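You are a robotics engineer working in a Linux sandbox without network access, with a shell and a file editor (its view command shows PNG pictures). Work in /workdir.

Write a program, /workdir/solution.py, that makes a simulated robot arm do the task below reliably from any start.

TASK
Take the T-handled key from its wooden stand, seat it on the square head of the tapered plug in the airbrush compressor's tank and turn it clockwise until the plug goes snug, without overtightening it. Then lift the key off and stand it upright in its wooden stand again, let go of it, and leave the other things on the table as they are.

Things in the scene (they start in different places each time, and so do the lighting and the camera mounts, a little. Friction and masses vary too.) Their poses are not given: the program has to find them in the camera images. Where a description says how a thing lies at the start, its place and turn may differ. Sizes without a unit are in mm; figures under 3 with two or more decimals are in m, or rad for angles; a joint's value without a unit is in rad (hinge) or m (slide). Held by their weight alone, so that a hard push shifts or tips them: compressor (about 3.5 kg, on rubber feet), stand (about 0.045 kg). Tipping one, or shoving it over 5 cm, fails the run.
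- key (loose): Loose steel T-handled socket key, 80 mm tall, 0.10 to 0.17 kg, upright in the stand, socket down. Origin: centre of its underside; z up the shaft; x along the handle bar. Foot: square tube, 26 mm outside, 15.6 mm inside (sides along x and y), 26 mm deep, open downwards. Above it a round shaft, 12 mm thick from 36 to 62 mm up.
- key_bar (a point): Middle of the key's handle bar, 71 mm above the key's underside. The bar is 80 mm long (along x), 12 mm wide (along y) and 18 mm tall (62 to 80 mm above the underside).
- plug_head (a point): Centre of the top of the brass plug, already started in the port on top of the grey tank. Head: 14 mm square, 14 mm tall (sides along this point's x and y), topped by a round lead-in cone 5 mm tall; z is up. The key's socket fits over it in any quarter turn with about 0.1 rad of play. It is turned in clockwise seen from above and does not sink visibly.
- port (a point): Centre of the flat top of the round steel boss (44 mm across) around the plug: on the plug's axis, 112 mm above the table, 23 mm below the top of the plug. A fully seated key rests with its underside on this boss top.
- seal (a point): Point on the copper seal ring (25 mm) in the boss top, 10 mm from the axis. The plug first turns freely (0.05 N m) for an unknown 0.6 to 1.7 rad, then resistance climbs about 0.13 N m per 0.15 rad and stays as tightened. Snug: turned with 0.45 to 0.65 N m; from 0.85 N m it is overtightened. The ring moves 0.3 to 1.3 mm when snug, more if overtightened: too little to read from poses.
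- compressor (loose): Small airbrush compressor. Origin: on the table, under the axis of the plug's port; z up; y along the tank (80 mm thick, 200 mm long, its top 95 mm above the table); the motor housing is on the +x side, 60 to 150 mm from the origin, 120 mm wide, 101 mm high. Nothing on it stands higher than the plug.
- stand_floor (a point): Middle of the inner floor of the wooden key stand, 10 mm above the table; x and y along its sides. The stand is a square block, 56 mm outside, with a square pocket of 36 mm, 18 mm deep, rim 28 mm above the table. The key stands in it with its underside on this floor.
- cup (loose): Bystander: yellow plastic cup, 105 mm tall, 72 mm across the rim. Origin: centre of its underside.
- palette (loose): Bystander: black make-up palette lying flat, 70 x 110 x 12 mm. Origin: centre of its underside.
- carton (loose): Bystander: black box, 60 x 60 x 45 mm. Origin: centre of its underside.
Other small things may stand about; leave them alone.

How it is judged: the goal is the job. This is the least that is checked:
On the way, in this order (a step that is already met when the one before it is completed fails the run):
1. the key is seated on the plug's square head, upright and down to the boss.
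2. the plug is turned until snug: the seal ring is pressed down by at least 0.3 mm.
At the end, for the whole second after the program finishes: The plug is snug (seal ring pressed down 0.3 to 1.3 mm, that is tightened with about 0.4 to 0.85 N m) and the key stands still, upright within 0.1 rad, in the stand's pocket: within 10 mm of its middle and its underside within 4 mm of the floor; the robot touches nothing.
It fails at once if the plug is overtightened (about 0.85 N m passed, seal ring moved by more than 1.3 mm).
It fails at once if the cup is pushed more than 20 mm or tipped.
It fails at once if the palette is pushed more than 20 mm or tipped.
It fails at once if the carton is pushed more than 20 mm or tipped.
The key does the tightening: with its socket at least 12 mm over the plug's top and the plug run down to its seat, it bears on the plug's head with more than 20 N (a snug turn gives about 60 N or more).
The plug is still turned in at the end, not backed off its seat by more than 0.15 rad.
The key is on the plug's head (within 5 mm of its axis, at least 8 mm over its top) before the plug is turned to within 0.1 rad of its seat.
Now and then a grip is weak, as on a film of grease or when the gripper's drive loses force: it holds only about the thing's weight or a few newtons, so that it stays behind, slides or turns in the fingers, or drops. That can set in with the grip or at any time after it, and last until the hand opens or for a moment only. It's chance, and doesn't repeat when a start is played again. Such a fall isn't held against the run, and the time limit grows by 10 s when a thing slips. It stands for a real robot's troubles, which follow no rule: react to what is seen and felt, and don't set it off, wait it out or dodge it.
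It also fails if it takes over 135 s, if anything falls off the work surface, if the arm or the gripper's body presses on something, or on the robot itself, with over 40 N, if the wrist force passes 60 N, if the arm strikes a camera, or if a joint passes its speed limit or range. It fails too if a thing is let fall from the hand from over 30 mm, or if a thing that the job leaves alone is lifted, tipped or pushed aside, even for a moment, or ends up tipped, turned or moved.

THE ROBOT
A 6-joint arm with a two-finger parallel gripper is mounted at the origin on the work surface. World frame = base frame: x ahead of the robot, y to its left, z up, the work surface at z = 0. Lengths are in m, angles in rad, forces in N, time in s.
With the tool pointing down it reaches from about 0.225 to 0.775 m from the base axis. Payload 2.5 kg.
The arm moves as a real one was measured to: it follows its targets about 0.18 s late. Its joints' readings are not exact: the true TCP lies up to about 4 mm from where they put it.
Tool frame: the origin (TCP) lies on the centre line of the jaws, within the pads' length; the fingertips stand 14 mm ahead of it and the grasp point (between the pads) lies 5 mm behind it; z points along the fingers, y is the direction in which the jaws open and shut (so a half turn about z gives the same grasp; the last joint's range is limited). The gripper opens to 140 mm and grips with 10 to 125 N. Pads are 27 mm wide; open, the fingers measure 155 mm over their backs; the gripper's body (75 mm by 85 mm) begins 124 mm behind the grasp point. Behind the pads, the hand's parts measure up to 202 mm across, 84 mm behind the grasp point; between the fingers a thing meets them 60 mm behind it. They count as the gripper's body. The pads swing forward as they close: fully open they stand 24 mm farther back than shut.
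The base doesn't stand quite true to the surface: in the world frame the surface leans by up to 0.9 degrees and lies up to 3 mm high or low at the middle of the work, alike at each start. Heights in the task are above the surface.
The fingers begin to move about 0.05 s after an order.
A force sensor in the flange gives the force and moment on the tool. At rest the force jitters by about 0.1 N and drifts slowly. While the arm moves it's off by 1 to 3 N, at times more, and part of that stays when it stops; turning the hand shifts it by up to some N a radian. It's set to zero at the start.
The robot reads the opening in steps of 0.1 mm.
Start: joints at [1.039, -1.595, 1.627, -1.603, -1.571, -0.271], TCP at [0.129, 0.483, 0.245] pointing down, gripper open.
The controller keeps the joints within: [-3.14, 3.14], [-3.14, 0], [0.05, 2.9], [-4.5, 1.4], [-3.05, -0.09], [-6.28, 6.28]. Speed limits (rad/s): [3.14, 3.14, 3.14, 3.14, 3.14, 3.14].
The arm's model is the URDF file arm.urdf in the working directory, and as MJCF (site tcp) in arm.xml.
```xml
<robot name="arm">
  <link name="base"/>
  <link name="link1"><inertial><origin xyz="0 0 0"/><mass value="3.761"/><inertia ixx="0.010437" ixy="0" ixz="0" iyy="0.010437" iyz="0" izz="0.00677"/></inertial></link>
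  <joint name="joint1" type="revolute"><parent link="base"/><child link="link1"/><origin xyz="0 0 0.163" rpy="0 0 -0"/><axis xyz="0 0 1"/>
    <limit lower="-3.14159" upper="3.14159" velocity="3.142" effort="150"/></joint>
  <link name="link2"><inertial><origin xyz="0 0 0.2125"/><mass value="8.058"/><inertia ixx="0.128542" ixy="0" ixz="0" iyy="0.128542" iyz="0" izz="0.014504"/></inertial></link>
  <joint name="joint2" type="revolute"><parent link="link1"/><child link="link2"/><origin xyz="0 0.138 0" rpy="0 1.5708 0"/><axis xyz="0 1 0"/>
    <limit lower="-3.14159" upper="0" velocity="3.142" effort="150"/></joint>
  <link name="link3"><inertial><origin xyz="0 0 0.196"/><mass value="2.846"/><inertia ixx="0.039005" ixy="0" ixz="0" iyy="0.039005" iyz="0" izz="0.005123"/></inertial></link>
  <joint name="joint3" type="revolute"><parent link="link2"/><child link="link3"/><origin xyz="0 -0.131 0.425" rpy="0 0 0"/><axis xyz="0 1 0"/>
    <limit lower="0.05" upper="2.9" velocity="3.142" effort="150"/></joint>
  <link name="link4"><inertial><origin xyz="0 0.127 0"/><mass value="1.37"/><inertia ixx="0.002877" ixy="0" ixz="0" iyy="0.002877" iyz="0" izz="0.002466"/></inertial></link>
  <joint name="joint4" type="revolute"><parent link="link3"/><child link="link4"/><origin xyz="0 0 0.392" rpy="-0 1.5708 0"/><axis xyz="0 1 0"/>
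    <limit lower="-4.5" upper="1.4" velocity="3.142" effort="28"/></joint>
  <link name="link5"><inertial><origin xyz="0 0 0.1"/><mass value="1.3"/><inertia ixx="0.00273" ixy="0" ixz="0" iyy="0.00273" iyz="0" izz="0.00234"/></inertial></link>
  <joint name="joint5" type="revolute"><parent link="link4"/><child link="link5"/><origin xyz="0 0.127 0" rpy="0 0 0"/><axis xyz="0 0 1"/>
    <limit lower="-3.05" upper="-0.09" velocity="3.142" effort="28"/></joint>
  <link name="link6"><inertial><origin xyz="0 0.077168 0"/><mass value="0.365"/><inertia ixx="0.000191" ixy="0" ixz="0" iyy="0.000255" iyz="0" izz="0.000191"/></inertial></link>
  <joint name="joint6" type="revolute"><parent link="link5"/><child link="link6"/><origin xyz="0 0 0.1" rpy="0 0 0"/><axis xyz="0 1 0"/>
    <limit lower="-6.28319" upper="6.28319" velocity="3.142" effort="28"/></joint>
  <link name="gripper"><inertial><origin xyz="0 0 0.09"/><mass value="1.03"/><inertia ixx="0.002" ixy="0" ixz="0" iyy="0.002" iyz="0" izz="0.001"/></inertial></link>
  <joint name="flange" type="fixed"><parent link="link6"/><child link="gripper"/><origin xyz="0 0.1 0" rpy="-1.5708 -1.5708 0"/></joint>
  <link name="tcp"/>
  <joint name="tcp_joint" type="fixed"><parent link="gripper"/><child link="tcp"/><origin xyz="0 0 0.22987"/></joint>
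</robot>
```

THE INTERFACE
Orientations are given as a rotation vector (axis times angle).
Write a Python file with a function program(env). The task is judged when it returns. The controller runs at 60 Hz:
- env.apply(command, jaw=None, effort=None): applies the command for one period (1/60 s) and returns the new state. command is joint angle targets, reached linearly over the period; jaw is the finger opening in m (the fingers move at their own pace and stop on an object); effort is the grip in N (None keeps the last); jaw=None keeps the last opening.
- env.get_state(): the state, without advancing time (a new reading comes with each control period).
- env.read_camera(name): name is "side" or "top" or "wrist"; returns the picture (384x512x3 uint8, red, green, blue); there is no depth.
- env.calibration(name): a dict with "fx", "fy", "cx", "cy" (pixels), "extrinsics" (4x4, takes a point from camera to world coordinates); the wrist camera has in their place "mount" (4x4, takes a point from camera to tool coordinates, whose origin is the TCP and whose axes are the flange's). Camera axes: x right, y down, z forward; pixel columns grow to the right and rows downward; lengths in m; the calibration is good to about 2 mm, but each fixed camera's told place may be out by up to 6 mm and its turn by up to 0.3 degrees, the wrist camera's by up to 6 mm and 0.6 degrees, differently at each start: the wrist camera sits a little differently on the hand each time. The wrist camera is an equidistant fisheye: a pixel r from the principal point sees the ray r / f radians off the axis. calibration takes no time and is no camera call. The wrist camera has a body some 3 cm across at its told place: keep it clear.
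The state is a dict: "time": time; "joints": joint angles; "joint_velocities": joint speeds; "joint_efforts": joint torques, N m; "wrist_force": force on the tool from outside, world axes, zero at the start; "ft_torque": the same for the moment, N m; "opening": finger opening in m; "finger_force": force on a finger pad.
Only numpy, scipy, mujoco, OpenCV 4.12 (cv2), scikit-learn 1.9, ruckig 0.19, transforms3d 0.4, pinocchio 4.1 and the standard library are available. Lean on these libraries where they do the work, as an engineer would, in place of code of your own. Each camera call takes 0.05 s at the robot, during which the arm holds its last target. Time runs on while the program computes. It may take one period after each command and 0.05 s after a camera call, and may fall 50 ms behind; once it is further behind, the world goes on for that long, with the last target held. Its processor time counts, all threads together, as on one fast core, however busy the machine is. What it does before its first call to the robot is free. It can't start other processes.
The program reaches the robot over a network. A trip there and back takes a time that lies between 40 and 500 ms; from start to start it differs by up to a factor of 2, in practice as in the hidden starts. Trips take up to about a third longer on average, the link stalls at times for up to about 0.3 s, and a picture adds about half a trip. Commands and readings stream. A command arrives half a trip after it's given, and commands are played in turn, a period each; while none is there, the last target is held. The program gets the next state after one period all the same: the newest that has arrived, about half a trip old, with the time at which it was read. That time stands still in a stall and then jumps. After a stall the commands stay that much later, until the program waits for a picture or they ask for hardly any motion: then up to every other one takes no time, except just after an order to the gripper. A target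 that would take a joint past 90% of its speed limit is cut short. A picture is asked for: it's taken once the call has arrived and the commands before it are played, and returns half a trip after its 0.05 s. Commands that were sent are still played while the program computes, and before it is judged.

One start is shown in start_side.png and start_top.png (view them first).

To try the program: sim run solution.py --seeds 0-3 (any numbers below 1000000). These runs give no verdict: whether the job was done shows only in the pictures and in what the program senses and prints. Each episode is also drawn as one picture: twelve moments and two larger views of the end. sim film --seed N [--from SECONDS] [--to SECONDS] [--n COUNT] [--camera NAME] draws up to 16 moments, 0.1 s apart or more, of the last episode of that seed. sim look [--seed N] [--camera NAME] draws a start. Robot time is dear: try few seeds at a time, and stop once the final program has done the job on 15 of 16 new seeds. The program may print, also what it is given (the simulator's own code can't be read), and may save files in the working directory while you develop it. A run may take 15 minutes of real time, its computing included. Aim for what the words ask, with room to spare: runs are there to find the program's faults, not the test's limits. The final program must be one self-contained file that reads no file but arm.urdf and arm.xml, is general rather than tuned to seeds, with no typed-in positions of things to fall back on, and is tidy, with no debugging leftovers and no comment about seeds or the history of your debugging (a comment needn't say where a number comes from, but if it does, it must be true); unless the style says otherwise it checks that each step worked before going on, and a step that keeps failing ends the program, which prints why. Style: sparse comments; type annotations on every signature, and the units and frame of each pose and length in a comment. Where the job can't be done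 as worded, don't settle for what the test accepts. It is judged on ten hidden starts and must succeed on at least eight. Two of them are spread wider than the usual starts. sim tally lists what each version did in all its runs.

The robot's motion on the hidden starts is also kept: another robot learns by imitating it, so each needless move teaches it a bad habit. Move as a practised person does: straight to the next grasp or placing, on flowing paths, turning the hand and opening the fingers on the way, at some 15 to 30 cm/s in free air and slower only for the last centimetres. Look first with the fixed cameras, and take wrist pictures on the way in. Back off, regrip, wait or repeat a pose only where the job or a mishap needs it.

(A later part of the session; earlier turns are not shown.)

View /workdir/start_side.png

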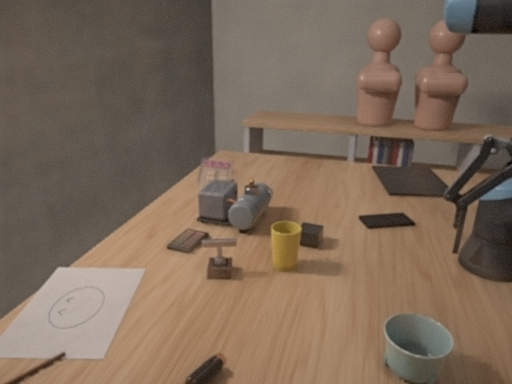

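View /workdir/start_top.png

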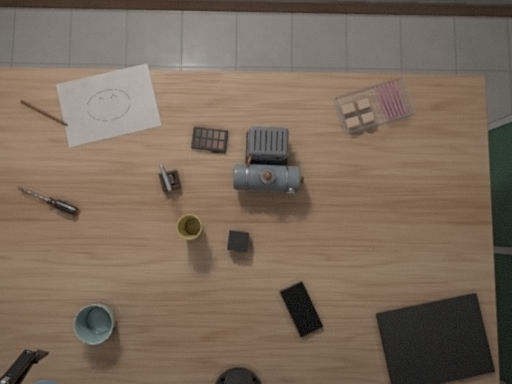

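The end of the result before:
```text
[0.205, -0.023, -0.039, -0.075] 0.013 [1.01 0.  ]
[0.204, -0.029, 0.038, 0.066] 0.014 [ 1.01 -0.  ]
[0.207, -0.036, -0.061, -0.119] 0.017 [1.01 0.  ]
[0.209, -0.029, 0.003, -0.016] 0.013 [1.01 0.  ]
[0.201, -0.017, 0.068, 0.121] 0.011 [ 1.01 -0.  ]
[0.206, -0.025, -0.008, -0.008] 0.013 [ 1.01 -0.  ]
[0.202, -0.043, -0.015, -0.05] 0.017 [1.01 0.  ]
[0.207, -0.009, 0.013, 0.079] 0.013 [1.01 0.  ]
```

```bash
cd /workdir; python - <<'E'
see=open('dev/see.py').read()
hand=see[see.index("HAND_EDGES = "):see.index("]).reshape(-1, 2, 3)")+len("]).reshape(-1, 2, 3)\n")]
src='''"""Tighten the compressor's plug with the T-handled key and stand the key back in its stand.

Unless a comment says otherwise, lengths are in m and angles in rad, and:
  a place is (x, y, z, yaw) in the world frame;
  a hand is the TCP's (x, y, z, yaw, lean) in the world frame, lean being about the jaws' axis, 0 pointing down;
  a pose is a 4x4 matrix into the world frame.
"""
from __future__ import annotations

from collections import deque
from dataclasses import dataclass
from itertools import product
from typing import Any, Callable

import cv2
import mujoco
import numpy as np
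from scipy.optimize import least_squares
from scipy.spatial.transform import Rotation

Array = np.ndarray

MODEL = mujoco.MjModel.from_xml_path("arm.xml")
DATA = mujoco.MjData(MODEL)
TICK = 1 / 60  # s

BAR_MIDDLE, BAR_TOP = 0.071, 0.080  # m above the key's underside
STAND_FLOOR, STAND_RIM, BOSS_TOP = 0.010, 0.028, 0.112  # m above the table
HEAD_FOOT, HEAD_SHOULDER, PLUG_TOP = 0.004, 0.018, 0.023  # m above the boss

FAST, TURN_RATE = 0.27, 1.5  # m/s, rad/s
GRIP, OPEN_JAW = 20.0, 0.045  # N, m
GRIP_HEIGHT, HOVER = 0.058, 0.118  # m, TCP above the key's underside
SAFE_HEIGHT = 0.19  # m, world height of the TCP at which the empty hand passes over everything
VIEW_ANGLE = 1.3  # rad to either side of the tool's x within which the wrist camera sees past the hand
TOUCH_FORCE = 5.0  # N
FEEL_LEAD, PRESS_LEAD = 0.0023, 0.0012  # m; the arm gives way by about 1 mm to 11 N
DEPTH_TOLERANCE = 0.009  # m
SNUG, SNUG_LEAST, STIFFENING = 0.52, 0.46, 0.13 / 0.15  # N m, N m, N m/rad
UNWIND = 0.24  # rad turned back to take the load off the socket
WRIST_INERTIA = 0.205  # kg m^2, measured at the last joint
ATTEMPTS = 6
FIXED = 1e-5  # spread given to a number that a fit must not change

# Silhouette edges of the fully open hand, measured from wrist pictures: two end points each,
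# mm in the tool frame, with the hand on the right of the edge in the picture.
'''+hand+'''

class Failed(Exception):
    """The job cannot be done."""


class Mishap(Exception):
    """The key is out of the hand and has to be taken again."""


# ---------------------------------------------------------------- geometry

def frame(vector: Array) -> Array:
    """4x4 matrices from rows of (x, y, z in m, rotation vector in rad), into the frame these are given in."""
    matrix = np.zeros(vector.shape[:-1] + (4, 4))
    matrix[..., :3, :3] = Rotation.from_rotvec(vector[..., 3:]).as_matrix()
    matrix[..., :3, 3] = vector[..., :3]
    matrix[..., 3, 3] = 1.0
    return matrix


def moved(matrix: Array, points: Array) -> Array:
    """Points (N x 3, m) taken through 4x4 matrices."""
    return points @ np.swapaxes(matrix[..., :3, :3], -1, -2) + matrix[..., None, :3, 3]


def tool_pose(hand: Array) -> Array:
    pose = np.eye(4)
    pose[:3, :3], pose[:3, 3] = Rotation.from_euler("ZYX", [hand[3], hand[4], np.pi]).as_matrix(), hand[:3]
    return pose


def forward(joints: Array) -> Array:
    """The TCP's pose at joint angles (rad)."""
    DATA.qpos[:] = joints
    mujoco.mj_kinematics(MODEL, DATA)
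    pose = np.eye(4)
    pose[:3, :3], pose[:3, 3] = DATA.site_xmat[0].reshape(3, 3), DATA.site_xpos[0]
    return pose


def inverse(hand: Array, joints: Array) -> Array | None:
    """Joint angles (rad) for a hand, close to the given ones; None if it is out of the arm's range."""
    pose, jacobian = tool_pose(hand), np.zeros((6, 6))
    for _ in range(3):
        now = forward(joints)
        mujoco.mj_comPos(MODEL, DATA)
        mujoco.mj_jacSite(MODEL, DATA, jacobian[:3], jacobian[3:], 0)
        miss = np.r_[pose[:3, 3] - now[:3, 3], Rotation.from_matrix(pose[:3, :3] @ now[:3, :3].T).as_rotvec()]
        joints = joints + np.linalg.solve(jacobian, miss)
    within = np.all((joints > MODEL.jnt_range[:, 0] + 0.02) & (joints < MODEL.jnt_range[:, 1] - 0.02))
    return joints if within and abs(miss).max() < 1e-3 else None


def wrap(angle: Array | float, period: float) -> Array | float:
    return (angle + period / 2) % period - period / 2


def heading(yaw: float) -> Array:
    return np.array([np.cos(yaw), np.sin(yaw)])


def bearing(xy: Array) -> float:
    return float(np.arctan2(xy[1], xy[0]))


def apart(a: Array, b: Array) -> float:
    """Level distance (m) between two places or hands."""
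    return float(np.linalg.norm(a[:2] - b[:2]))


def up(height: float) -> Array:
    """The change of a hand that raises it by `height` (m)."""
    return np.array([0, 0, height, 0, 0])


def span(half: float, step: float) -> Array:
    return np.arange(-round(half / step), round(half / step) + 1) * step


def grid(centre: Array, half: float, step: float) -> Array:
    """Square grid of xy points about a centre, in the centre's units and frame."""
    return np.stack(np.meshgrid(span(half, step), span(half, step), indexing="ij"), -1) + centre[:2]


def outline(corners: list[tuple[float, float, float]]) -> Array:
    """Edges (N x 2 x 3) of a polygon whose corners (m, its own frame) run clockwise seen from above."""
    return np.stack([corners, np.roll(corners, -1, 0)], 1).astype(float)


# ---------------------------------------------------------------- seeing

def lookup(image: Array, pixels: Array) -> Array:
    pixels = pixels.astype(np.float32)
    return cv2.remap(image, pixels[..., 0], pixels[..., 1], cv2.INTER_LINEAR, borderMode=cv2.BORDER_REPLICATE)


def ring_mean(image: Array, inner: float, outer: float, step: float) -> Array:
    """Mean over a ring (radii in m) about each cell of a grid with cells of `step` (m)."""
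    radius = np.linalg.norm(grid(np.zeros(2), outer, step), axis=-1)
    kernel = ((radius >= inner) & (radius <= outer)).astype(np.float32)
    return cv2.filter2D(image, -1, kernel / kernel.sum(), borderType=cv2.BORDER_REPLICATE)


@dataclass
class View:
    image: Array  # float RGB
    lens: dict[str, Any]
    pose: Array  # 4x4, m: camera to the frame that points are given in
    fisheye: bool

    def project(self, points: Array) -> Array:
        p = (points - self.pose[:3, 3]) @ self.pose[:3, :3]
        radius = np.maximum(np.hypot(p[..., 0], p[..., 1]), 1e-9)
        scale = np.arctan2(radius, p[..., 2]) / radius if self.fisheye else 1 / p[..., 2]
        return p[..., :2] * scale[..., None] * [self.lens["fx"], self.lens["fy"]] + [self.lens["cx"], self.lens["cy"]]

    def rays(self, pixels: Array) -> Array:
        """Viewing directions in the points' frame, scaled to 1 m of height."""
        p = (pixels - [self.lens["cx"], self.lens["cy"]]) / [self.lens["fx"], self.lens["fy"]]
        angle = np.maximum(np.linalg.norm(p, axis=-1, keepdims=True), 1e-9)
        depth = angle / np.tan(angle) if self.fisheye else np.ones_like(angle)
        rays = np.concatenate([p, depth], -1) @ self.pose[:3, :3].T
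        return rays / rays[..., 2:]

    def on_level(self, pixels: Array, height: float) -> Array:
        """The points (m) seen at pixels on a level plane."""
        return self.pose[:3, 3] + self.rays(pixels) * (height - self.pose[2, 3])

    def plan(self, xy: Array, height: float) -> Array:
        """Colours seen at a grid of points (m) on a level plane."""
        return lookup(self.image, self.project(np.dstack([xy, np.full(xy.shape[:2], height)])))

    def brightness(self) -> Array:
        return self.image.mean(2)

    def greyness(self) -> Array:
        """About zero on wood, lit or shaded, and positive on steel that faces up."""
        wood = np.median(self.image[::8, ::8].reshape(-1, 3), 0)
        return self.image[..., 2] - self.image[..., 0] * (wood[2] / wood[0])

    def purpleness(self) -> Array:
        """Even on the table, whatever its grain or shadows, and higher on the stand's darker wood."""
        red, green, blue = cv2.split(np.log(cv2.GaussianBlur(self.image, (0, 0), 1.2) + 5))
        return red + blue - 2 * green


'''+see[see.index("class Edges"):see.index("def fit_key")].replace("Its places are","Its positions are").replace("place","vector").replace("Its positions are (m, rotation vector) in the view's parent frame","It is placed by a vector (x, y, z in m, rotation vector) in the view's frame").replace("The stand's underside (x, y, z in m, yaw in rad; world)","The place of the stand's underside")+'''def fit_key(view: View, guess: Array, reach: float, rise: float = 0.0) -> tuple[Array, float]:
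    """The place of the upright key's underside, within `reach` and `rise` (m) of a guess, and how well it shows."""
    bar, channel = Edges(view, bar_edges(0.035, -0.035)), -view.greyness()
    vector, clear = bar.search(channel, np.r_[guess[:3], 0, 0, guess[3]], 20.0, x=span(reach, 0.0015), y=span(reach, 0.0015),
                               z=span(rise, 0.005), yaw=span(0.7 if rise else 0.4, 0.05))
    vector, _ = bar.refine(channel, vector, [0.01, 0.01, 0.0006 + rise, FIXED, FIXED, 0.2], 5.0)
    return vector[[0, 1, 2, 5]], clear


def fit_held(view: View, mount: Array, guess: Array) -> tuple[Array, float]:
    """How the key sits in the fingers (see Job.held), and the share of its edges found."""
    foot_front = [[(0.0125, -0.008, 0.026), (0.0125, -0.011, 0.026)]]
    edges = np.vstack([bar_edges(0.035, 0.020), foot_front]) - [0, 0, BAR_MIDDLE]
    edges[3, :, 1] = 0.002, 0.0035  # a finger hides the rest of the bar's rear end
    key, channel = Edges(View(view.image, view.lens, np.diag([1.0, -1, -1, 1]) @ mount, True), edges), -view.greyness()
    vector, _ = key.search(channel, np.array([guess[0], 0, BAR_MIDDLE - guess[1], 0, guess[2], 0]), 15.0, z=span(0.03, 0.002))
    vector, found = key.refine(channel, vector, [0.0003, 0.0002, 0.01, FIXED, 0.01, 0.002], 5.0, (5, 3, 2, 2))
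    return np.array([vector[0], BAR_MIDDLE - vector[2], vector[4]]), found


'''+see[see.index("def fit_port"):].replace("""    \"\"\"Boss top's centre and the head's yaw (x, y, z in m, rad; world), and the share of its rim found.""","""    \"\"\"The place of the boss top's centre, with the yaw of the plug's head, and the share of the boss's rim found.""").replace("the boss top (x, y, z) and likely stands (x, y, z, bar yaw), best first; m, rad, world.","the boss top's place, and likely places of the stand with the bar's yaw, best first.").replace("return np.r_[port, BOSS_TOP], stands","return np.r_[port, BOSS_TOP, 0.0], stands")+'''

@dataclass
class Rest:
    """A way in which a dropped key can come to rest, having tipped towards its yaw."""
    tilt: float  # rad from upright
    bar_height: float  # m, the bar's middle above the table
    crosswise: bool = False  # the bar lies along the axis of the tilt

    def edges(self) -> Array:
        """Outlines of the faces that look up; m, from the point of the table under the bar's middle."""
        if not self.tilt:
            return bar_edges(0.035, -0.035) + [0, 0, self.bar_height - BAR_MIDDLE]
        bar = (0.006, 0.0385, 0.063, 0.079) if self.crosswise else (0.040, 0.0047, 0.0635, 0.0785)
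        foot, shaft, bar = (outline([(-x, y, top), (-x, -y, top), (-x, -y, low), (-x, y, low)])
                            for x, y, low, top in ((0.013, 0.0115, 0.001, 0.025), (0.005, 0.004, 0.038, 0.050), bar))
        tipped = frame(np.array([0, 0, self.bar_height, 0, self.tilt, 0]))
        return moved(tipped, np.vstack([foot, shaft[1::2], bar]) - [0, 0, BAR_MIDDLE])


# Upright, on an end of the bar, or flat; each with the foot on the table or on the stand's rim.
RESTS = [Rest(0.0, BAR_MIDDLE), Rest(0.0, BAR_MIDDLE + STAND_RIM), Rest(1.16, 0.040), Rest(1.57, 0.040),
         Rest(1.70, 0.007, True), Rest(2.23, 0.010, True)]


class Clutter:
    """What the top camera saw on the table at the start, as an upper bound on its height."""

    def __init__(self, top: View) -> None:
        self.top = top
        colours = cv2.GaussianBlur(top.image, (0, 0), 0.8) + 12
        wood = np.median(colours[::8, ::8].reshape(-1, 3), 0)
        tinted = abs(np.log(colours[..., 2] / colours[..., 0] * (wood[0] / wood[2]))) > 0.17
        dark = colours.max(2) < 0.55 * wood[0]
        heights = np.where(dark, 0.05, np.where(tinted, 0.115, 0.0)).astype(np.float32)
        self.heights = cv2.dilate(cv2.medianBlur(heights, 3), np.ones((7, 7)))

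    def hits(self, points: Array) -> Array:
        """Whether points (rows x columns x 3; m, world) may lie in something."""
        heights = lookup(self.heights, self.top.project(points))
        return (heights > 0.02) & (points[..., 2] < heights)


def find_dropped(view: View, clutter: Clutter, stand: Array) -> tuple[Rest, Array] | None:
    """How the key rests, and the place on the table under its bar's middle, from the steel that is new in a view."""
    channel = view.greyness()
    pixels = np.dstack(np.meshgrid(np.arange(channel.shape[1]), np.arange(round(view.lens["cy"]) + 10)))  # above the fingers
    old = np.any([clutter.hits(view.on_level(pixels, height)) for height in (0.01, 0.04, 0.07, 0.1)], 0)
    old &= np.linalg.norm(view.on_level(pixels, STAND_RIM)[..., :2] - stand[:2], axis=-1) > 0.06
    steel = (cv2.GaussianBlur(channel, (0, 0), 1.0)[:len(pixels)] > 14) & ~old
    _, _, stats, centres = cv2.connectedComponentsWithStats(cv2.morphologyEx(steel.astype(np.uint8), cv2.MORPH_CLOSE, np.ones((13, 13))))
    blobs = [blob for blob in 1 + np.argsort(-stats[1:, cv2.CC_STAT_AREA]) if 100 < stats[blob, cv2.CC_STAT_AREA] < 4000]
    fits = []
    for blob, rest in product(blobs[:3], RESTS):
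        key = Edges(view, rest.edges())
        middle = key.points.mean(0)
        seen = view.on_level(centres[blob], stand[2] + middle[2])
        tries = [key.search(-channel, np.r_[seen[:2] - middle[0] * heading(yaw), stand[2], 0, 0, yaw], 20.0,
                            x=span(0.015, 0.003), y=span(0.015, 0.003)) for yaw in np.arange(-np.pi, np.pi, 0.15)]
        vector, clear = key.search(-channel, max(tries, key=lambda fit: fit[1])[0], 20.0,
                                   x=span(0.003, 0.001), y=span(0.003, 0.001), yaw=span(0.12, 0.03))
        fits.append((clear * np.sqrt(len(key.points)), clear, rest, key, vector))
        print("rest", blob, rest, round(clear, 2), vector.round(3))
    if not fits:
        return None
    _, clear, rest, key, vector = max(fits, key=lambda fit: fit[0])
    vector, _ = key.refine(-channel, vector, [0.01, 0.01, 0.0005, FIXED, FIXED, 0.2], 5.0)
    return (rest, vector[[0, 1, 2, 5]]) if clear > 0.4 else None


# ---------------------------------------------------------------- moving and feeling

def fingertips(opening: float) -> float:
    """How far (m) the fingertips stand ahead of the TCP at an opening (m); they swing on links of 0.1 m."""
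    return float(np.sqrt(0.1 ** 2 - (opening / 2 - 0.005) ** 2) - 0.086)


class Arm:
    """Streams hands to the robot and keeps its recent readings."""

    def __init__(self, env: Any) -> None:
        self.env = env
        self.states = deque([env.get_state()], maxlen=60)
        self.joints = np.array(self.state["joints"])
        pose = forward(self.joints)
        self.hand = np.r_[pose[:3, 3], bearing(pose[:2, 0]), 0.0]
        self.velocity = np.zeros(5)  # of the hand, per s
        self.jaw = 0.14  # m
        self.holding = False
        self.let_go = self.hand  # the hand when the key last left it
        self.mount = env.calibration("wrist")["mount"]  # 4x4, m: wrist camera to tool frame

    @property
    def state(self) -> dict[str, Any]:
        return self.states[-1]

    def recent(self, name: str, count: int) -> Array:
        return np.array([state[name] for state in list(self.states)[-count:]])

    def measured(self) -> Array:
        """The hand by the newest joint readings."""
        pose = forward(self.state["joints"])
        yaw = self.hand[3] + wrap(bearing(pose[:2, 1]) + np.pi / 2 - self.hand[3], 2 * np.pi)
        return np.r_[pose[:3, 3], yaw, self.hand[4]]

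    def step(self, hand: Array) -> None:
        joints = inverse(hand, self.joints)
        if joints is None:
            raise Failed("the next move is out of the arm's range")
        self.velocity, self.hand, self.joints = (hand - self.hand) / TICK, hand, joints
        self.states.append(self.env.apply(joints, self.jaw, GRIP))
        if self.holding and self.state["opening"] < 0.005:
            self.holding, self.let_go, self.jaw = False, self.measured(), OPEN_JAW
            for velocity in np.linspace(self.velocity, 0, 12):
                self.step(self.hand + velocity * TICK)
            raise Mishap("the key slipped out of the fingers")

    def wait(self, seconds: float, done: Callable[[], bool] = lambda: False) -> None:
        for _ in range(round(seconds / TICK)):
            if done():
                return
            self.step(self.hand)

    def move(self, *legs: tuple[Array, float], blend: float = 0.5) -> None:
        """Follow legs of (hand, speed in m/s), rounding corners and speed changes over `blend` s."""
        corners, times = [self.hand], [0.0]
        for hand, speed in legs:
            change = hand - corners[-1]
            times.append(times[-1] + max(np.linalg.norm(change[:3]) / speed, abs(change[3]) / TURN_RATE, abs(change[4]) / 0.8, TICK))
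            corners.append(hand)
        window = np.hanning(round(blend / TICK) + 2)[1:-1]
        clock = np.arange(2 - len(window), times[-1] / TICK + len(window)) * TICK
        path = [np.convolve(np.interp(clock, times, axis), window / window.sum(), "valid") for axis in np.transpose(corners)]
        for hand in np.transpose(path):
            self.step(hand)

    def go_to_height(self, height: float) -> None:
        """Move the TCP a short way to a height (m, world)."""
        self.move((self.hand + up(height - self.hand[2]), 0.03), blend=0.12)

    def close(self, width: float) -> None:
        """Grip something `width` (m) thick."""
        self.jaw = 0.0
        self.wait(1.5, lambda: bool(np.all(self.recent("opening", 5) < width + 0.003)))
        self.holding = True
        if abs(self.state["opening"] - width) > 0.004 or self.state["finger_force"] < 0.7 * GRIP:
            self.release(width)
            raise Mishap("the grip is not firm")

    def release(self, width: float = 0.012) -> None:
        """Let go of something `width` (m) thick."""
        self.holding, self.let_go, self.jaw = False, self.hand, max(OPEN_JAW, width + 0.02)
        self.wait(0.2)

    def picture(self, name: str, settle: float = 0.3) -> View:
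        """A camera's view, posed in the world, after `settle` s for the arm to catch up with its target."""
        self.wait(settle)
        image, lens = self.env.read_camera(name).astype(np.float32), self.env.calibration(name)
        self.states.append(self.env.get_state())
        if name == "wrist":
            return View(image, lens, forward(self.state["joints"]) @ self.mount, True)
        return View(image, lens, lens["extrinsics"], False)

    def push(self, count: int = 3) -> float:
        """Upward force on the hand (N) over the last readings, with the sensor's offset still in it."""
        return float(np.median(self.recent("wrist_force", count)[:, 2]))

    def torque(self) -> float:
        """Clockwise torque on the plug (N m): the wrist sensor, its drift taken from the last joint's effort."""
        times, first = np.unique(self.recent("time", 60), return_index=True)
        sensed, effort, speed = (self.recent(name, 60)[first, -1] for name in ("ft_torque", "joint_efforts", "joint_velocities"))
        drift = np.median(sensed - effort + WRIST_INERTIA * np.gradient(speed, times))
        return float(np.median(sensed[-3:]) - drift)

    def feel(self, lead: float, turn: float = 0.0) -> None:
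        """One step, turning at `turn` (rad/s), towards `lead` (m) below the measured height.

        This bounds the force of a touch however late the readings come.
        """
        speed = np.clip((self.hand[2] - self.measured()[2] + lead) / 0.06, 0.0 if lead >= FEEL_LEAD else -0.02, 0.012)
        self.step(self.hand + np.array([0, 0, -speed, turn, 0]) * TICK)

    def lower(self, expected: float, unloaded: float) -> float | None:
        """Feel down to a stop expected at a TCP height (m, world); returns the height of the stop, if any.

        `unloaded` is the push (N) in free air. An early touch is pressed on for a moment, since a
        chamfer may still guide the way past it.
        """
        pressing = 0.0
        while (height := self.measured()[2]) > expected - DEPTH_TOLERANCE - 0.002:
            if self.push() - unloaded < TOUCH_FORCE:
                pressing = 0.0
            elif height < expected + DEPTH_TOLERANCE or (pressing := pressing + TICK) > 0.7:
                return height
            self.feel(PRESS_LEAD if pressing else FEEL_LEAD)
        return None

    def has_room(self, hands: list[Array], opening: float, clutter: Clutter) -> bool:
        """Whether the arm can pass through the hands, with its fingers `opening` (m) apart, clear of everything."""
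        side = opening / 2 + 0.01
        # Half sizes along the tool's x and y, and z; m, tool frame: pads, links, body.
        shape = [(0.013, side, 0.0), (0.013, side, -0.04), (0.02, side + 0.03, -0.07), (0.038, 0.065, -0.13), (0.038, 0.045, -0.2)]
        points = np.array([(x * a, y * b, z) for x, y, z in shape for a in (-1, 1) for b in (-1, 0, 1)])
        joints = self.joints
        for start, end in zip([self.hand] + hands, hands):
            for hand in np.linspace(start, end, 25):
                if (joints := inverse(hand, joints)) is None or joints[2] < 0.4 or abs(joints[4] + np.pi / 2) > 1.3:
                    return False
                camera = moved(forward(joints), self.mount[None, :3, 3]) - [0, 0, 0.025]
                wrist = DATA.xpos[4:7] - [0, 0, 0.07]
                parts = np.vstack([moved(tool_pose(hand), points), camera, wrist])
                if parts[12:, 2].min() < 0.008 or clutter.hits(parts[None]).any():
                    return False
        return True


# ---------------------------------------------------------------- the job

class Job:
    def __init__(self, env: Any) -> None:
        self.arm = Arm(env)
        self.top = self.arm.picture("top", 0)
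        self.port, self.stands = survey(self.top)
        self.stand = self.stands[0]
        self.arm.mount, found = true_mount(self.arm.picture("wrist", 0))
        if found < 0.6:
            raise Failed("the wrist camera does not see the fingers where they should be")
        # The bar middle's shift along the tool's x (m), the key's hang below the TCP (m), its tip about the jaws' axis (rad).
        self.held = np.array([0.0, GRIP_HEIGHT, 0.0])
        self.tightness = 0.0  # N m, the most the plug has resisted
        self.snug = False

    def over(self, place: Array, height: float, yaw: float) -> Array:
        """The hand that holds the key upright with its underside `height` (m) above a place."""
        shift, hang, tip = self.held
        offset = Rotation.from_euler("ZY", [yaw, -tip]).apply([shift, 0, BAR_MIDDLE - hang])
        return np.r_[place[:3] + [0, 0, height + BAR_MIDDLE] - offset, yaw, -tip]

    def hover(self, key: Array) -> View:
        """Bring the open hand above the place of an upright key's underside and look at it."""
        arm = self.arm
        arm.jaw = OPEN_JAW
        toward = arm.hand[3] if apart(arm.let_go, key) < 0.015 else bearing(key)
        above = np.r_[key[:2], key[2] + HOVER, toward + wrap(key[3] - toward, np.pi), 0]
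        hands, clear = [above], max(above[2], SAFE_HEIGHT)
        if apart(above, arm.hand) > 0.015:
            near = above + (arm.hand - above) * min(0.5, 0.09 / apart(above, arm.hand))
            hands = [near + up(clear - near[2]), above]
            if arm.hand[2] < clear - 0.005:
                hands.insert(0, arm.hand + up(clear - arm.hand[2]))
        arm.move(*((hand, FAST) for hand in hands))
        return arm.picture("wrist")

    def look_in_stand(self, bar_yaw: float) -> Array | None:
        """The place of the key's underside, if it stands upright in the stand; also updates the stand's place."""
        view = self.hover(np.r_[self.stand[:2], self.stand[2] + STAND_FLOOR, bar_yaw])
        stand, stand_seen = fit_stand(view, self.stand, 0.022)
        key, key_seen = fit_key(view, np.r_[stand[:2], stand[2] + STAND_FLOOR, bar_yaw], 0.009)
        print("stand", stand.round(4), round(stand_seen, 2), "key", (key - stand)[:3].round(4), round(key_seen, 2))
        if stand_seen < 0.28:
            return None
        self.stand = stand
        return key if key_seen > 0.55 and apart(key, stand) < 0.009 else None

    def look_at_key(self, guess: Array) -> Array | None:
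        """The place of the key's underside, if it stands upright within about 15 mm of a guess."""
        key, seen = fit_key(self.hover(guess), guess, 0.009, 0.015)
        print("key at", (key - guess).round(4), seen)
        return key if seen > 0.5 else None

    def find_key(self) -> Array:
        """First look at the key, trying the top camera's candidates in turn."""
        for candidate in self.stands:
            self.stand = candidate
            if (key := self.look_in_stand(candidate[3])) is not None:
                return key
        raise Failed("the key was not found in its stand")

    def find_key_again(self) -> Array:
        """Look where the key left the hand, then on the table around there, and stand it up if it has toppled."""
        arm, lost = self.arm, self.arm.let_go
        if apart(lost, self.port) < 0.02 and (key := self.look_at_key(np.r_[self.port[:2], self.port[2] + 0.008, lost[3]])) is not None:
            return key
        if apart(lost, self.stand) < 0.02 and (key := self.look_in_stand(lost[3])) is not None:
            return key
        clutter, height = Clutter(self.top), max(arm.hand[2], SAFE_HEIGHT + 0.05)
        for back in (0.13, 0.0):
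            vantage = np.r_[lost[:2] - back * heading(bearing(lost)), height, bearing(lost), 0]
            vantage[:2] *= max(1, 0.27 / np.linalg.norm(vantage[:2]))
            arm.move((arm.hand + up(height - arm.hand[2]), FAST), (vantage, FAST))
            view = arm.picture("wrist")
            stand, seen = fit_stand(view, self.stand, 0.03)
            if seen > 0.4:
                self.stand[[0, 1, 3]] = stand[[0, 1, 3]]
            if (found := find_dropped(view, clutter, self.stand)) is not None:
                rest, place = found
                place = self.stand_up(rest, place, clutter) if rest.tilt else place + [0, 0, rest.bar_height - BAR_MIDDLE, 0]
                if (key := self.look_at_key(place)) is None:
                    raise Mishap("the key does not stand where it should")
                return key
        raise Failed("the dropped key was not found lying free on the table")

    def plan_stand_up(self, rest: Rest, place: Array, opening: float, clutter: Clutter) -> tuple[Array, Array, float]:
        """A leaning hand that takes a toppled key, and the free place and hand yaw at which to stand it; sets `held`."""
        xy = grid(place, 0.2, 0.01)
        taken = clutter.hits(np.dstack([xy, np.zeros(xy.shape[:2])])) | (np.linalg.norm(xy - self.stand[:2], axis=-1) < 0.04)
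        room = np.minimum(cv2.distanceTransform((~taken).astype(np.uint8), cv2.DIST_L2, 3) * 0.01, 0.09)
        score = room - 0.2 * np.linalg.norm(xy - place[:2], axis=-1) - (abs(np.linalg.norm(xy, axis=-1) - 0.5) > 0.13)
        spot = np.r_[xy.reshape(-1, 2)[score.argmax()], place[2], 0.0]
        for share, sign in product((0.5, 0.4, 0.6, 0.3), (-1, 1)):
            yaw = self.arm.hand[3] + wrap(place[3] + (sign < 0) * np.pi - self.arm.hand[3], 2 * np.pi)
            lean = sign * share * rest.tilt
            offset = np.zeros(3)  # m, from the TCP to the bar's middle, along the hand's yaw and up
            if rest.crosswise:  # the pads' lowest corners go just above the table, under the bar's ends
                offset = Rotation.from_euler("Y", lean).apply([sign * 0.0135, 0, -fingertips(0.08)]) + [0, 0, rest.bar_height - 0.001]
            shift, _, rise = Rotation.from_euler("Y", -lean).apply(offset)
            self.held = np.array([shift, BAR_MIDDLE - rise, sign * rest.tilt - lean])
            grip = np.r_[place[:2] - offset[0] * heading(yaw), place[2] + rest.bar_height - offset[2], yaw, lean]
            high = grip + up(SAFE_HEIGHT + 0.03 - grip[2])
            for turn in (0, 1, -1, 2, -2, 3):
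                placing = [self.over(spot, height, yaw + turn) for height in (0.15, 0.0)]
                if self.arm.has_room([high, grip, high] + placing, opening, clutter):
                    return grip, spot, yaw + turn
        raise Failed("the hand has no room to pick the toppled key up")

    def stand_up(self, rest: Rest, place: Array, clutter: Clutter) -> Array:
        """Stand a toppled key on the table; returns the place of its underside."""
        arm, width = self.arm, 0.08 if rest.crosswise else 0.012
        arm.jaw = width + 0.018
        grip, spot, yaw = self.plan_stand_up(rest, place, arm.jaw, clutter)
        print("plan", grip.round(3), spot.round(3), yaw, self.held)
        high = grip + up(SAFE_HEIGHT + 0.03 - grip[2])
        arm.move((high, FAST), (grip + up(0.04), FAST), (grip + up(0.005 if rest.crosswise else 0.0), 0.08))
        arm.wait(0.4)
        if rest.crosswise:
            touch = arm.lower(grip[2] - 0.003, arm.push(15))
            print("table", touch and touch - grip[2])
            if touch is not None:
                arm.go_to_height(touch + 0.001 + (fingertips(width) - fingertips(arm.jaw)) * np.cos(grip[4]))
                arm.wait(0.2)
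        arm.close(width)
        arm.move((arm.hand + up(0.03), 0.1), (high, FAST), (self.over(spot, 0.15, yaw), FAST), (self.over(spot, 0.04, yaw), FAST),
                 (self.over(spot, 0.014, yaw), 0.08))
        self.set_down(self.over(spot, 0, yaw)[2], width)
        back = arm.hand - np.r_[0.06 * tool_pose(arm.hand)[:3, 2], 0, 0]
        arm.move((back, 0.15), (np.r_[back[:2], SAFE_HEIGHT, yaw, 0], FAST))
        return np.r_[spot[:3], yaw + rest.crosswise * np.pi / 2]

    def grasp(self, key: Array) -> None:
        """Take the upright key, whose underside is at a place, across its bar."""
        arm = self.arm
        self.held = np.array([0.0, GRIP_HEIGHT, 0.0])
        grip = self.over(key, 0, arm.hand[3] + wrap(key[3] - arm.hand[3], np.pi))
        arm.move((grip + up(0.035), 0.15), (grip, 0.12), blend=0.35)
        arm.wait(0.1)
        arm.close(0.012)

    def set_down(self, height: float, width: float = 0.012) -> None:
        """Feel the key down to its support, expected at a TCP height (m, world), and let go of its `width` (m)."""
        touch = self.arm.lower(height, self.arm.push(30))
        print("set down", touch and round(touch - height, 4), self.arm.state["time"])
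        if touch is not None:
            self.arm.go_to_height(touch)
        self.arm.release(width)

    def carry(self, place: Array, height: float, yaw: float, short: float) -> View:
        """Lift the key clear and bring it `height` (m) above a place, stopping `short` (m) of it to look past the key."""
        arm = self.arm
        look = self.over(place, height, yaw)
        look[:2] -= short * heading(yaw + np.clip(wrap(bearing(place[:2] - arm.hand[:2]) - yaw, 2 * np.pi), -VIEW_ANGLE, VIEW_ANGLE))
        out = arm.hand + up(max(0.045, 0.115 + self.held[1] - arm.hand[2]))
        across = out + (look - out) * 0.05 / max(apart(look, out), 0.1)
        across[2] = max(look[2], out[2])
        arm.move((arm.hand + up(0.025), 0.1), (out, FAST), (across, FAST), (look, FAST))
        view = arm.picture("wrist")
        held, seen = fit_held(view, arm.mount, self.held)
        print("held", held.round(4), seen)
        if seen > 0.35 and (held[1] > self.held[1] + 0.004 or abs(held[2] - self.held[2]) > 0.06):
            self.held = held
        return view

    def bring_to_plug(self) -> bool:
        """Bring the socket to the top of the plug, square with its head."""
        arm = self.arm
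        off = wrap(bearing(self.port[:2] - arm.hand[:2]) - arm.hand[3], 2 * np.pi)
        yaw = arm.hand[3] + off - np.clip(off, -VIEW_ANGLE, VIEW_ANGLE)
        port, seen = fit_port(self.carry(self.port, PLUG_TOP + 0.03, yaw, 0.055), self.port)
        print("port", port.round(4), seen)
        if seen < 0.5:
            return False
        self.port = port
        yaw += wrap(port[3] - yaw, np.pi / 2)
        arm.move((self.over(port, PLUG_TOP + 0.016, yaw), 0.15), (self.over(port, PLUG_TOP, yaw), 0.045), blend=0.4)
        return True

    def seat(self, unloaded: float) -> bool:
        """Lower the key onto the boss, turning it to and fro if it catches on the head; `unloaded` is the free push (N)."""
        arm, seat = self.arm, self.over(self.port, 0, 0)[2]
        touch = arm.lower(seat, unloaded)
        print("touch", touch and round(touch - seat, 4), arm.state["time"])
        if touch is not None and touch > seat + DEPTH_TOLERANCE:
            for turn in [0.4] * 45 + [-0.4] * 280:
                if arm.measured()[2] < touch - 0.001 or abs(arm.torque()) > 0.15:
                    break
                arm.feel(PRESS_LEAD / 2, turn)
            touch = arm.lower(seat, unloaded)
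            print("touch", touch and round(touch - seat, 4), arm.state["time"])
        if touch is None:
            arm.release()
            raise Mishap("the key slid up in the fingers")
        arm.go_to_height(touch + 0.0006)
        return touch < seat + DEPTH_TOLERANCE

    def tighten(self) -> None:
        """Turn clockwise, never aiming past the angle at which the torque felt so far would become snug."""
        arm = self.arm
        height = arm.hand[2] - self.over(self.port, 0, 0)[2]
        start = target = yaw = arm.hand[3]
        rate, opening = 0.0, arm.state["opening"]
        while not self.snug:
            if arm.state["opening"] > opening + 0.003 or start - yaw > 3.0:
                arm.move((self.over(self.port, height, arm.measured()[3] + UNWIND), FAST), blend=0.3)
                arm.release()
                raise Mishap("the key does not turn the plug")
            self.tightness = max(self.tightness, arm.torque())
            if self.tightness < SNUG_LEAST:
                target = min(target, arm.measured()[3] - (SNUG - self.tightness) / STIFFENING)
            elif self.tightness > SNUG + 0.09 or yaw - target < 0.005:
                arm.wait(1.5, lambda: abs(arm.recent("joint_velocities", 6)[:, -1]).max() < 0.03)
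                print("tight", round(self.tightness, 3), end=" ")
                self.tightness = float(np.median(arm.recent("joint_efforts", 6)[:, -1]))  # free of drift, at rest
                print(round(self.tightness, 3), round(start - yaw, 2), arm.state["time"])
                self.snug, rate, target = self.tightness > SNUG_LEAST - 0.02, 0.0, yaw
            rate = min(rate + 3 * TICK, 0.9, (yaw - target) / 0.12)
            yaw -= rate * TICK
            arm.step(self.over(self.port, height, yaw))
        arm.move((self.over(self.port, height, yaw + UNWIND), FAST), blend=0.3)

    def put_back(self) -> Array:
        """Stand the key in its pocket; returns the place of its underside."""
        arm = self.arm
        yaws = self.stand[3] + np.arange(-6, 7) * np.pi / 2
        in_view = abs(wrap(bearing(self.stand[:2] - arm.hand[:2]) - yaws, 2 * np.pi)) < VIEW_ANGLE + 0.2
        yaw = min(yaws[in_view & (abs(yaws) < 4.7)], key=lambda yaw: abs(yaw - arm.hand[3]))
        stand, seen = fit_stand(self.carry(self.stand, 0.15, yaw, 0.07), self.stand, 0.03)
        print("stand again", (stand - self.stand).round(4), round(seen, 2))
        agrees = seen > 0.3 and apart(stand, self.stand) < 0.005
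        if seen > 0.3:
            self.stand[:2] = (self.stand[:2] + stand[:2]) / 2 if agrees else stand[:2]
            yaw += wrap(stand[3] - yaw, np.pi / 2)
        slow_from = STAND_FLOOR + 0.005 if agrees and abs(self.held[1] - GRIP_HEIGHT) < 0.006 else STAND_RIM + 0.003
        arm.move((self.over(self.stand, 0.115, yaw), 0.2), (self.over(self.stand, STAND_RIM + 0.012, yaw), 0.2),
                 (self.over(self.stand, slow_from, yaw), 0.07), blend=0.4)
        self.set_down(self.over(self.stand, STAND_FLOOR, yaw)[2])
        if (key := self.look_in_stand(yaw)) is None:
            raise Mishap("the key does not stand in its pocket")
        return key

    def is_done(self, key: Array) -> bool:
        return self.snug and apart(key, self.stand) < 0.009 and abs(key[2] - self.stand[2] - STAND_FLOOR) < 0.008

    def run(self) -> None:
        key, trouble = self.find_key(), ""
        for _ in range(ATTEMPTS):
            try:
                key = self.find_key_again() if key is None else key
                if not self.is_done(key):
                    unloaded = self.arm.push(5)
                    self.grasp(key)
                    if self.snug:
                        pass
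                    elif apart(key, self.port) < 0.015:
                        if self.seat(unloaded):
                            self.tighten()
                    elif self.bring_to_plug() and self.seat(self.arm.push(30)):
                        self.tighten()
                    key = self.put_back()
                if self.is_done(key):
                    print(f"Done: the plug is snug at {self.tightness:.2f} N m and the key is back in its stand.")
                    return
                trouble = "the key could not be seated on the plug"
            except Mishap as mishap:
                key, trouble = None, str(mishap)
            print(f"Mishap at {self.arm.state['time']:.1f} s: {trouble}.")
        raise Failed(f"{ATTEMPTS} tries failed; in the last, {trouble}")


def program(env: Any) -> None:
    try:
        Job(env).run()
    except Failed as reason:
        print(f"Stopped: {reason}.")
'''
open('solution.py','w').write(src)
E
sed -n '/^class Edges/,/^def fit_key/p' solution.py
cat > dev/t15.py <<'E'
from replay import *
import solution
for r in sys.argv[1:]:
    d=load(glob.glob('data/run_*%s.pkl'%r)[0]);_,st=survey(d['top']);s,_=fit_stand(d['V'][1],st[0],.02);C=Clutter(d['top'])
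    for v in d['V'][2:6:2]:
        t=time.time();print('==>',find_dropped(v,C,s),time.time()-t)
cv2.imwrite('data/m.png',np.hstack([d['top'].image[...,::-1],np.dstack([C.heights*2000]*3)]))
E
OMP_NUM_THREADS=1 python dev/t15.py 6492 9943
```

View /workdir/data/m.png

```text
class Edges:
    """A rigid edge model on one view. It is placed by a vector (x, y, z in m, rotation vector) in the view's frame.

    The channels it is matched to are darker inside the edges than outside.
    """

    def __init__(self, view: View, edges: Array) -> None:
        along = np.linspace(0, 1, 8)[:, None, None]
        self.view = view
        self.points = (edges[:, 0] + along * (edges[:, 1] - edges[:, 0])).reshape(-1, 3)
        self.ahead = self.points + 1e-3 * np.tile(edges[:, 1] - edges[:, 0], (len(along), 1))

    def pixels(self, vector: Array) -> Array:
        return self.view.project(moved(frame(vector), self.points))

    def normals(self, vector: Array) -> Array:
        tangent = self.view.project(moved(frame(vector), self.ahead)) - self.pixels(vector)
        return tangent[:, ::-1] * [1, -1] / np.linalg.norm(tangent, axis=1, keepdims=True)

    def search(self, channel: Array, guess: Array, cap: float, **spans: Array) -> tuple[Array, float]:
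        """The best vector among offsets x, y, z (m) and yaw (rad) from a guess, and its contrast as a share of `cap`."""
        tries = guess + np.array(list(product(*(spans.get(axis, [0]) for axis in ("x", "y", "z", "roll", "pitch", "yaw")))))
        smooth, at, out = cv2.GaussianBlur(channel, (0, 0), 1.2), self.pixels(tries), 2.5 * self.normals(guess)
        scores = np.tanh((lookup(smooth, at + out) - lookup(smooth, at - out)) / cap).mean(1)
        return tries[scores.argmax()], float(scores.max())

    def refine(self, channel: Array, start: Array, sigma: list[float], contrast: float,
               reaches: tuple[int, ...] = (3, 2, 2)) -> tuple[Array, float]:
        """The vector that fits the nearest edges, held to `start` within `sigma`, and the share of edges found."""
        vector, rows, stiffness = start, np.arange(len(self.points)), np.array(sigma) ** -2.0
        channel = cv2.GaussianBlur(channel, (0, 0), 0.6)
        for reach in reaches:
            at, out = self.pixels(vector), self.normals(vector)
            offsets = span(reach + 0.5, 0.25)
            profile = lookup(channel, at[:, None] + out[:, None] * offsets[:, None])
            slope = profile[:, 4:] - profile[:, :-4]
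            peak = np.clip(slope.argmax(1), 2, slope.shape[1] - 3)
            before, top, after = slope[rows, peak - 2], slope[rows, peak], slope[rows, peak + 2]
            shift = offsets[peak + 2] + np.clip(0.25 * (before - after) / np.minimum(before - 2 * top + after, -1e-6), -0.5, 0.5)
            weight = np.clip(top / contrast, 0, 1)
            for _ in range(3):
                near = self.pixels(vector + np.vstack([np.zeros(6), 1e-6 * np.eye(6)]))
                miss = ((near[0] - at) * out).sum(1) - shift
                jacobian = ((near[1:] - near[0]) * out).sum(2) / 1e-6
                trust = weight ** 2 / ((0.15 * reach) ** 2 + miss ** 2)
                vector = vector - np.linalg.solve((jacobian * trust) @ jacobian.T + np.diag(stiffness),
                                                jacobian @ (trust * miss) + (vector - start) * stiffness)
        return vector, float(np.mean((abs(miss) < 1.5) & (weight > 0.3)))


def true_mount(view: View) -> tuple[Array, float]:
    """Wrist camera to tool frame (4x4, m), corrected by where the open fingers are seen, and the share seen."""
    told = view.lens["mount"]
    hand = Edges(View(view.image, view.lens, told, True), HAND_EDGES)
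    vector, _ = hand.search(view.brightness(), np.zeros(6), 45.0, x=span(0.0075, 0.0015), y=span(0.0075, 0.0015), z=span(0.006, 0.003))
    vector, found = hand.refine(view.brightness(), vector, [0.004] * 3 + [0.007] * 3, 15.0, (5, 3, 2, 2))
    return np.linalg.inv(frame(vector)) @ told, found


def fit_stand(view: View, guess: Array, reach: float) -> tuple[Array, float]:
    """The place of the stand's underside within `reach` (m) of a guess, and how well it shows."""
    start = np.r_[guess[:3], 0, 0, guess[3]]
    camera = moved(np.linalg.inv(frame(start)), view.pose[None, :3, 3])[0]
    edges = outline([(0.028, 0.028, 0), (0.028, -0.028, 0), (-0.028, -0.028, 0), (-0.028, 0.028, 0)])
    for edge in edges:
        middle = edge.mean(0)
        edge[:] = middle + 0.85 * (edge - middle)
        edge[:, 2] = 0.0 if (camera - middle) @ middle > 0 else STAND_RIM
    stand = Edges(view, edges)
    vector, clear = stand.search(-view.purpleness(), start, 0.1, x=span(reach, 0.002), y=span(reach, 0.002), yaw=span(0.4, 0.07))
    vector, _ = stand.refine(view.brightness(), vector, [0.01, 0.01, 0.003, FIXED, FIXED, 0.2], 10.0)
    return vector[[0, 1, 2, 5]], clear


def bar_edges(front: float, back: float) -> Array:
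    """Ends of the bar's flat top, and its sides between two x; m, key frame."""
    x, y = 0.0382, 0.0047
    edges = [[(back, y), (front, y)], [(x, 0.003), (x, -0.003)], [(front, -y), (back, -y)], [(-x, -0.003), (-x, 0.003)]]
    return np.dstack([edges, np.full((4, 2), BAR_TOP)])


def fit_key(view: View, guess: Array, reach: float, rise: float = 0.0) -> tuple[Array, float]:
rest 3 Rest(tilt=0.0, bar_height=0.071, crosswise=False) 0.11 [ 0.41 -0.51 -0.    0.    0.   -3.17]
rest 3 Rest(tilt=0.0, bar_height=0.09899999999999999, crosswise=False) 0.12 [ 0.41 -0.5  -0.    0.    0.    0.31]
rest 3 Rest(tilt=1.16, bar_height=0.04, crosswise=False) 0.08 [ 0.4  -0.57 -0.    0.    0.   -1.25]
rest 3 Rest(tilt=1.57, bar_height=0.04, crosswise=False) 0.08 [ 0.44 -0.51 -0.    0.    0.   -0.05]
rest 3 Rest(tilt=1.7, bar_height=0.007, crosswise=True) 0.07 [ 0.39 -0.53 -0.    0.    0.    1.39]
rest 3 Rest(tilt=2.23, bar_height=0.01, crosswise=True) 0.06 [ 0.38 -0.54 -0.    0.    0.    2.32]
rest 1 Rest(tilt=0.0, bar_height=0.071, crosswise=False) 0.94 [ 0.48 -0.32 -0.    0.    0.   -0.59]
rest 1 Rest(tilt=0.0, bar_height=0.09899999999999999, crosswise=False) 0.8 [ 0.48 -0.32 -0.    0.    0.   -0.62]
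rest 1 Rest(tilt=1.16, bar_height=0.04, crosswise=False) 0.58 [ 0.52 -0.35 -0.    0.    0.   -0.77]
rest 1 Rest(tilt=1.57, bar_height=0.04, crosswise=False) 0.61 [ 0.5  -0.34 -0.    0.    0.   -0.71]
rest 1 Rest(tilt=1.7, bar_height=0.007, crosswise=True) 0.36 [ 0.45 -0.33 -0.    0.    0.    3.04]
rest 1 Rest(tilt=2.23, bar_height=0.01, crosswise=True) 0.39 [ 0.51 -0.34 -0.    0.    0.   -0.35]
==> (Rest(tilt=1.57, bar_height=0.04, crosswise=False), array([ 0.51, -0.34, -0.  , -0.73])) 0.49903035163879395
rest 3 Rest(tilt=0.0, bar_height=0.071, crosswise=False) 0.11 [ 0.41 -0.51 -0.    0.    0.    0.01]
rest 3 Rest(tilt=0.0, bar_height=0.09899999999999999, crosswise=False) 0.12 [ 0.41 -0.51 -0.    0.    0.    0.37]
rest 3 Rest(tilt=1.16, bar_height=0.04, crosswise=False) 0.08 [ 0.4  -0.57 -0.    0.    0.   -1.22]
rest 3 Rest(tilt=1.57, bar_height=0.04, crosswise=False) 0.08 [ 0.4  -0.55 -0.    0.    0.   -1.37]
rest 3 Rest(tilt=1.7, bar_height=0.007, crosswise=True) 0.07 [ 0.39 -0.53 -0.    0.    0.    1.39]
rest 3 Rest(tilt=2.23, bar_height=0.01, crosswise=True) 0.06 [ 0.38 -0.54 -0.    0.    0.    2.35]
rest 1 Rest(tilt=0.0, bar_height=0.071, crosswise=False) 0.6 [ 0.53 -0.26 -0.    0.    0.   -0.59]
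rest 1 Rest(tilt=0.0, bar_height=0.09899999999999999, crosswise=False) 0.58 [ 0.52 -0.27 -0.    0.    0.   -0.59]
rest 1 Rest(tilt=1.16, bar_height=0.04, crosswise=False) 0.61 [ 0.53 -0.24 -0.    0.    0.    1.03]
rest 1 Rest(tilt=1.57, bar_height=0.04, crosswise=False) 0.49 [ 0.53 -0.24 -0.    0.    0.    0.97]
rest 1 Rest(tilt=1.7, bar_height=0.007, crosswise=True) 0.85 [ 0.53 -0.24 -0.    0.    0.    0.97]
rest 1 Rest(tilt=2.23, bar_height=0.01, crosswise=True) 0.55 [ 0.53 -0.25 -0.    0.    0.    0.94]
==> (Rest(tilt=1.7, bar_height=0.007, crosswise=True), array([ 0.53, -0.24, -0.  ,  0.96])) 0.49268150329589844
rest 4 Rest(tilt=0.0, bar_height=0.071, crosswise=False) 0.24 [ 0.39  0.05 -0.01  0.    0.   -1.01]
rest 4 Rest(tilt=0.0, bar_height=0.09899999999999999, crosswise=False) 0.21 [ 0.39  0.06 -0.01  0.    0.    2.14]
rest 4 Rest(tilt=1.16, bar_height=0.04, crosswise=False) 0.17 [ 0.43  0.04 -0.01  0.    0.   -0.02]
rest 4 Rest(tilt=1.57, bar_height=0.04, crosswise=False) 0.16 [ 0.38  0.07 -0.01  0.    0.    1.87]
rest 4 Rest(tilt=1.7, bar_height=0.007, crosswise=True) 0.17 [ 0.36 -0.01 -0.01  0.    0.   -1.7 ]
rest 4 Rest(tilt=2.23, bar_height=0.01, crosswise=True) 0.16 [ 0.36  0.02 -0.01  0.    0.    2.98]
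rest 2 Rest(tilt=0.0, bar_height=0.071, crosswise=False) 0.93 [ 0.47  0.21 -0.01  0.    0.    0.67]
rest 2 Rest(tilt=0.0, bar_height=0.09899999999999999, crosswise=False) 0.76 [ 0.47  0.21 -0.01  0.    0.    0.67]
rest 2 Rest(tilt=1.16, bar_height=0.04, crosswise=False) 0.59 [ 0.51  0.23 -0.01  0.    0.    0.61]
rest 2 Rest(tilt=1.57, bar_height=0.04, crosswise=False) 0.58 [ 0.45  0.19 -0.01  0.    0.   -2.54]
rest 2 Rest(tilt=1.7, bar_height=0.007, crosswise=True) 0.36 [ 0.5   0.23 -0.01  0.    0.    0.91]
rest 2 Rest(tilt=2.23, bar_height=0.01, crosswise=True) 0.34 [ 0.49  0.22 -0.01  0.    0.    0.52]
==> (Rest(tilt=1.16, bar_height=0.04, crosswise=False), array([ 0.51,  0.23, -0.01,  0.55])) 0.5381941795349121
rest 4 Rest(tilt=0.0, bar_height=0.071, crosswise=False) 0.24 [ 0.39  0.05 -0.01  0.    0.    2.14]
rest 4 Rest(tilt=0.0, bar_height=0.09899999999999999, crosswise=False) 0.21 [ 0.39  0.06 -0.01  0.    0.    2.14]
rest 4 Rest(tilt=1.16, bar_height=0.04, crosswise=False) 0.18 [ 0.43  0.04 -0.01  0.    0.   -0.05]
rest 4 Rest(tilt=1.57, bar_height=0.04, crosswise=False) 0.17 [ 0.38  0.07 -0.01  0.    0.    1.87]
rest 4 Rest(tilt=1.7, bar_height=0.007, crosswise=True) 0.18 [ 0.36 -0.01 -0.01  0.    0.   -1.7 ]
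rest 4 Rest(tilt=2.23, bar_height=0.01, crosswise=True) 0.16 [ 0.37  0.02 -0.01  0.    0.   -1.73]
rest 1 Rest(tilt=0.0, bar_height=0.071, crosswise=False) 0.93 [ 0.5   0.22 -0.01  0.    0.    0.67]
rest 1 Rest(tilt=0.0, bar_height=0.09899999999999999, crosswise=False) 0.74 [ 0.49  0.22 -0.01  0.    0.    0.67]
rest 1 Rest(tilt=1.16, bar_height=0.04, crosswise=False) 0.59 [ 0.46  0.2  -0.01  0.    0.   -2.57]
rest 1 Rest(tilt=1.57, bar_height=0.04, crosswise=False) 0.56 [ 0.47  0.2  -0.01  0.    0.   -2.36]
rest 1 Rest(tilt=1.7, bar_height=0.007, crosswise=True) 0.37 [ 0.52  0.25 -0.01  0.    0.    0.79]
rest 1 Rest(tilt=2.23, bar_height=0.01, crosswise=True) 0.37 [ 0.52  0.26 -0.01  0.    0.    1.03]
==> (Rest(tilt=0.0, bar_height=0.071, crosswise=False), array([ 0.5 ,  0.22, -0.01,  0.67])) 0.5555622577667236
[ WARN:0@3.272] global loadsave.cpp:1063 imwrite_ Unsupported depth image for selected encoder is fallbacked to CV_8U.
```

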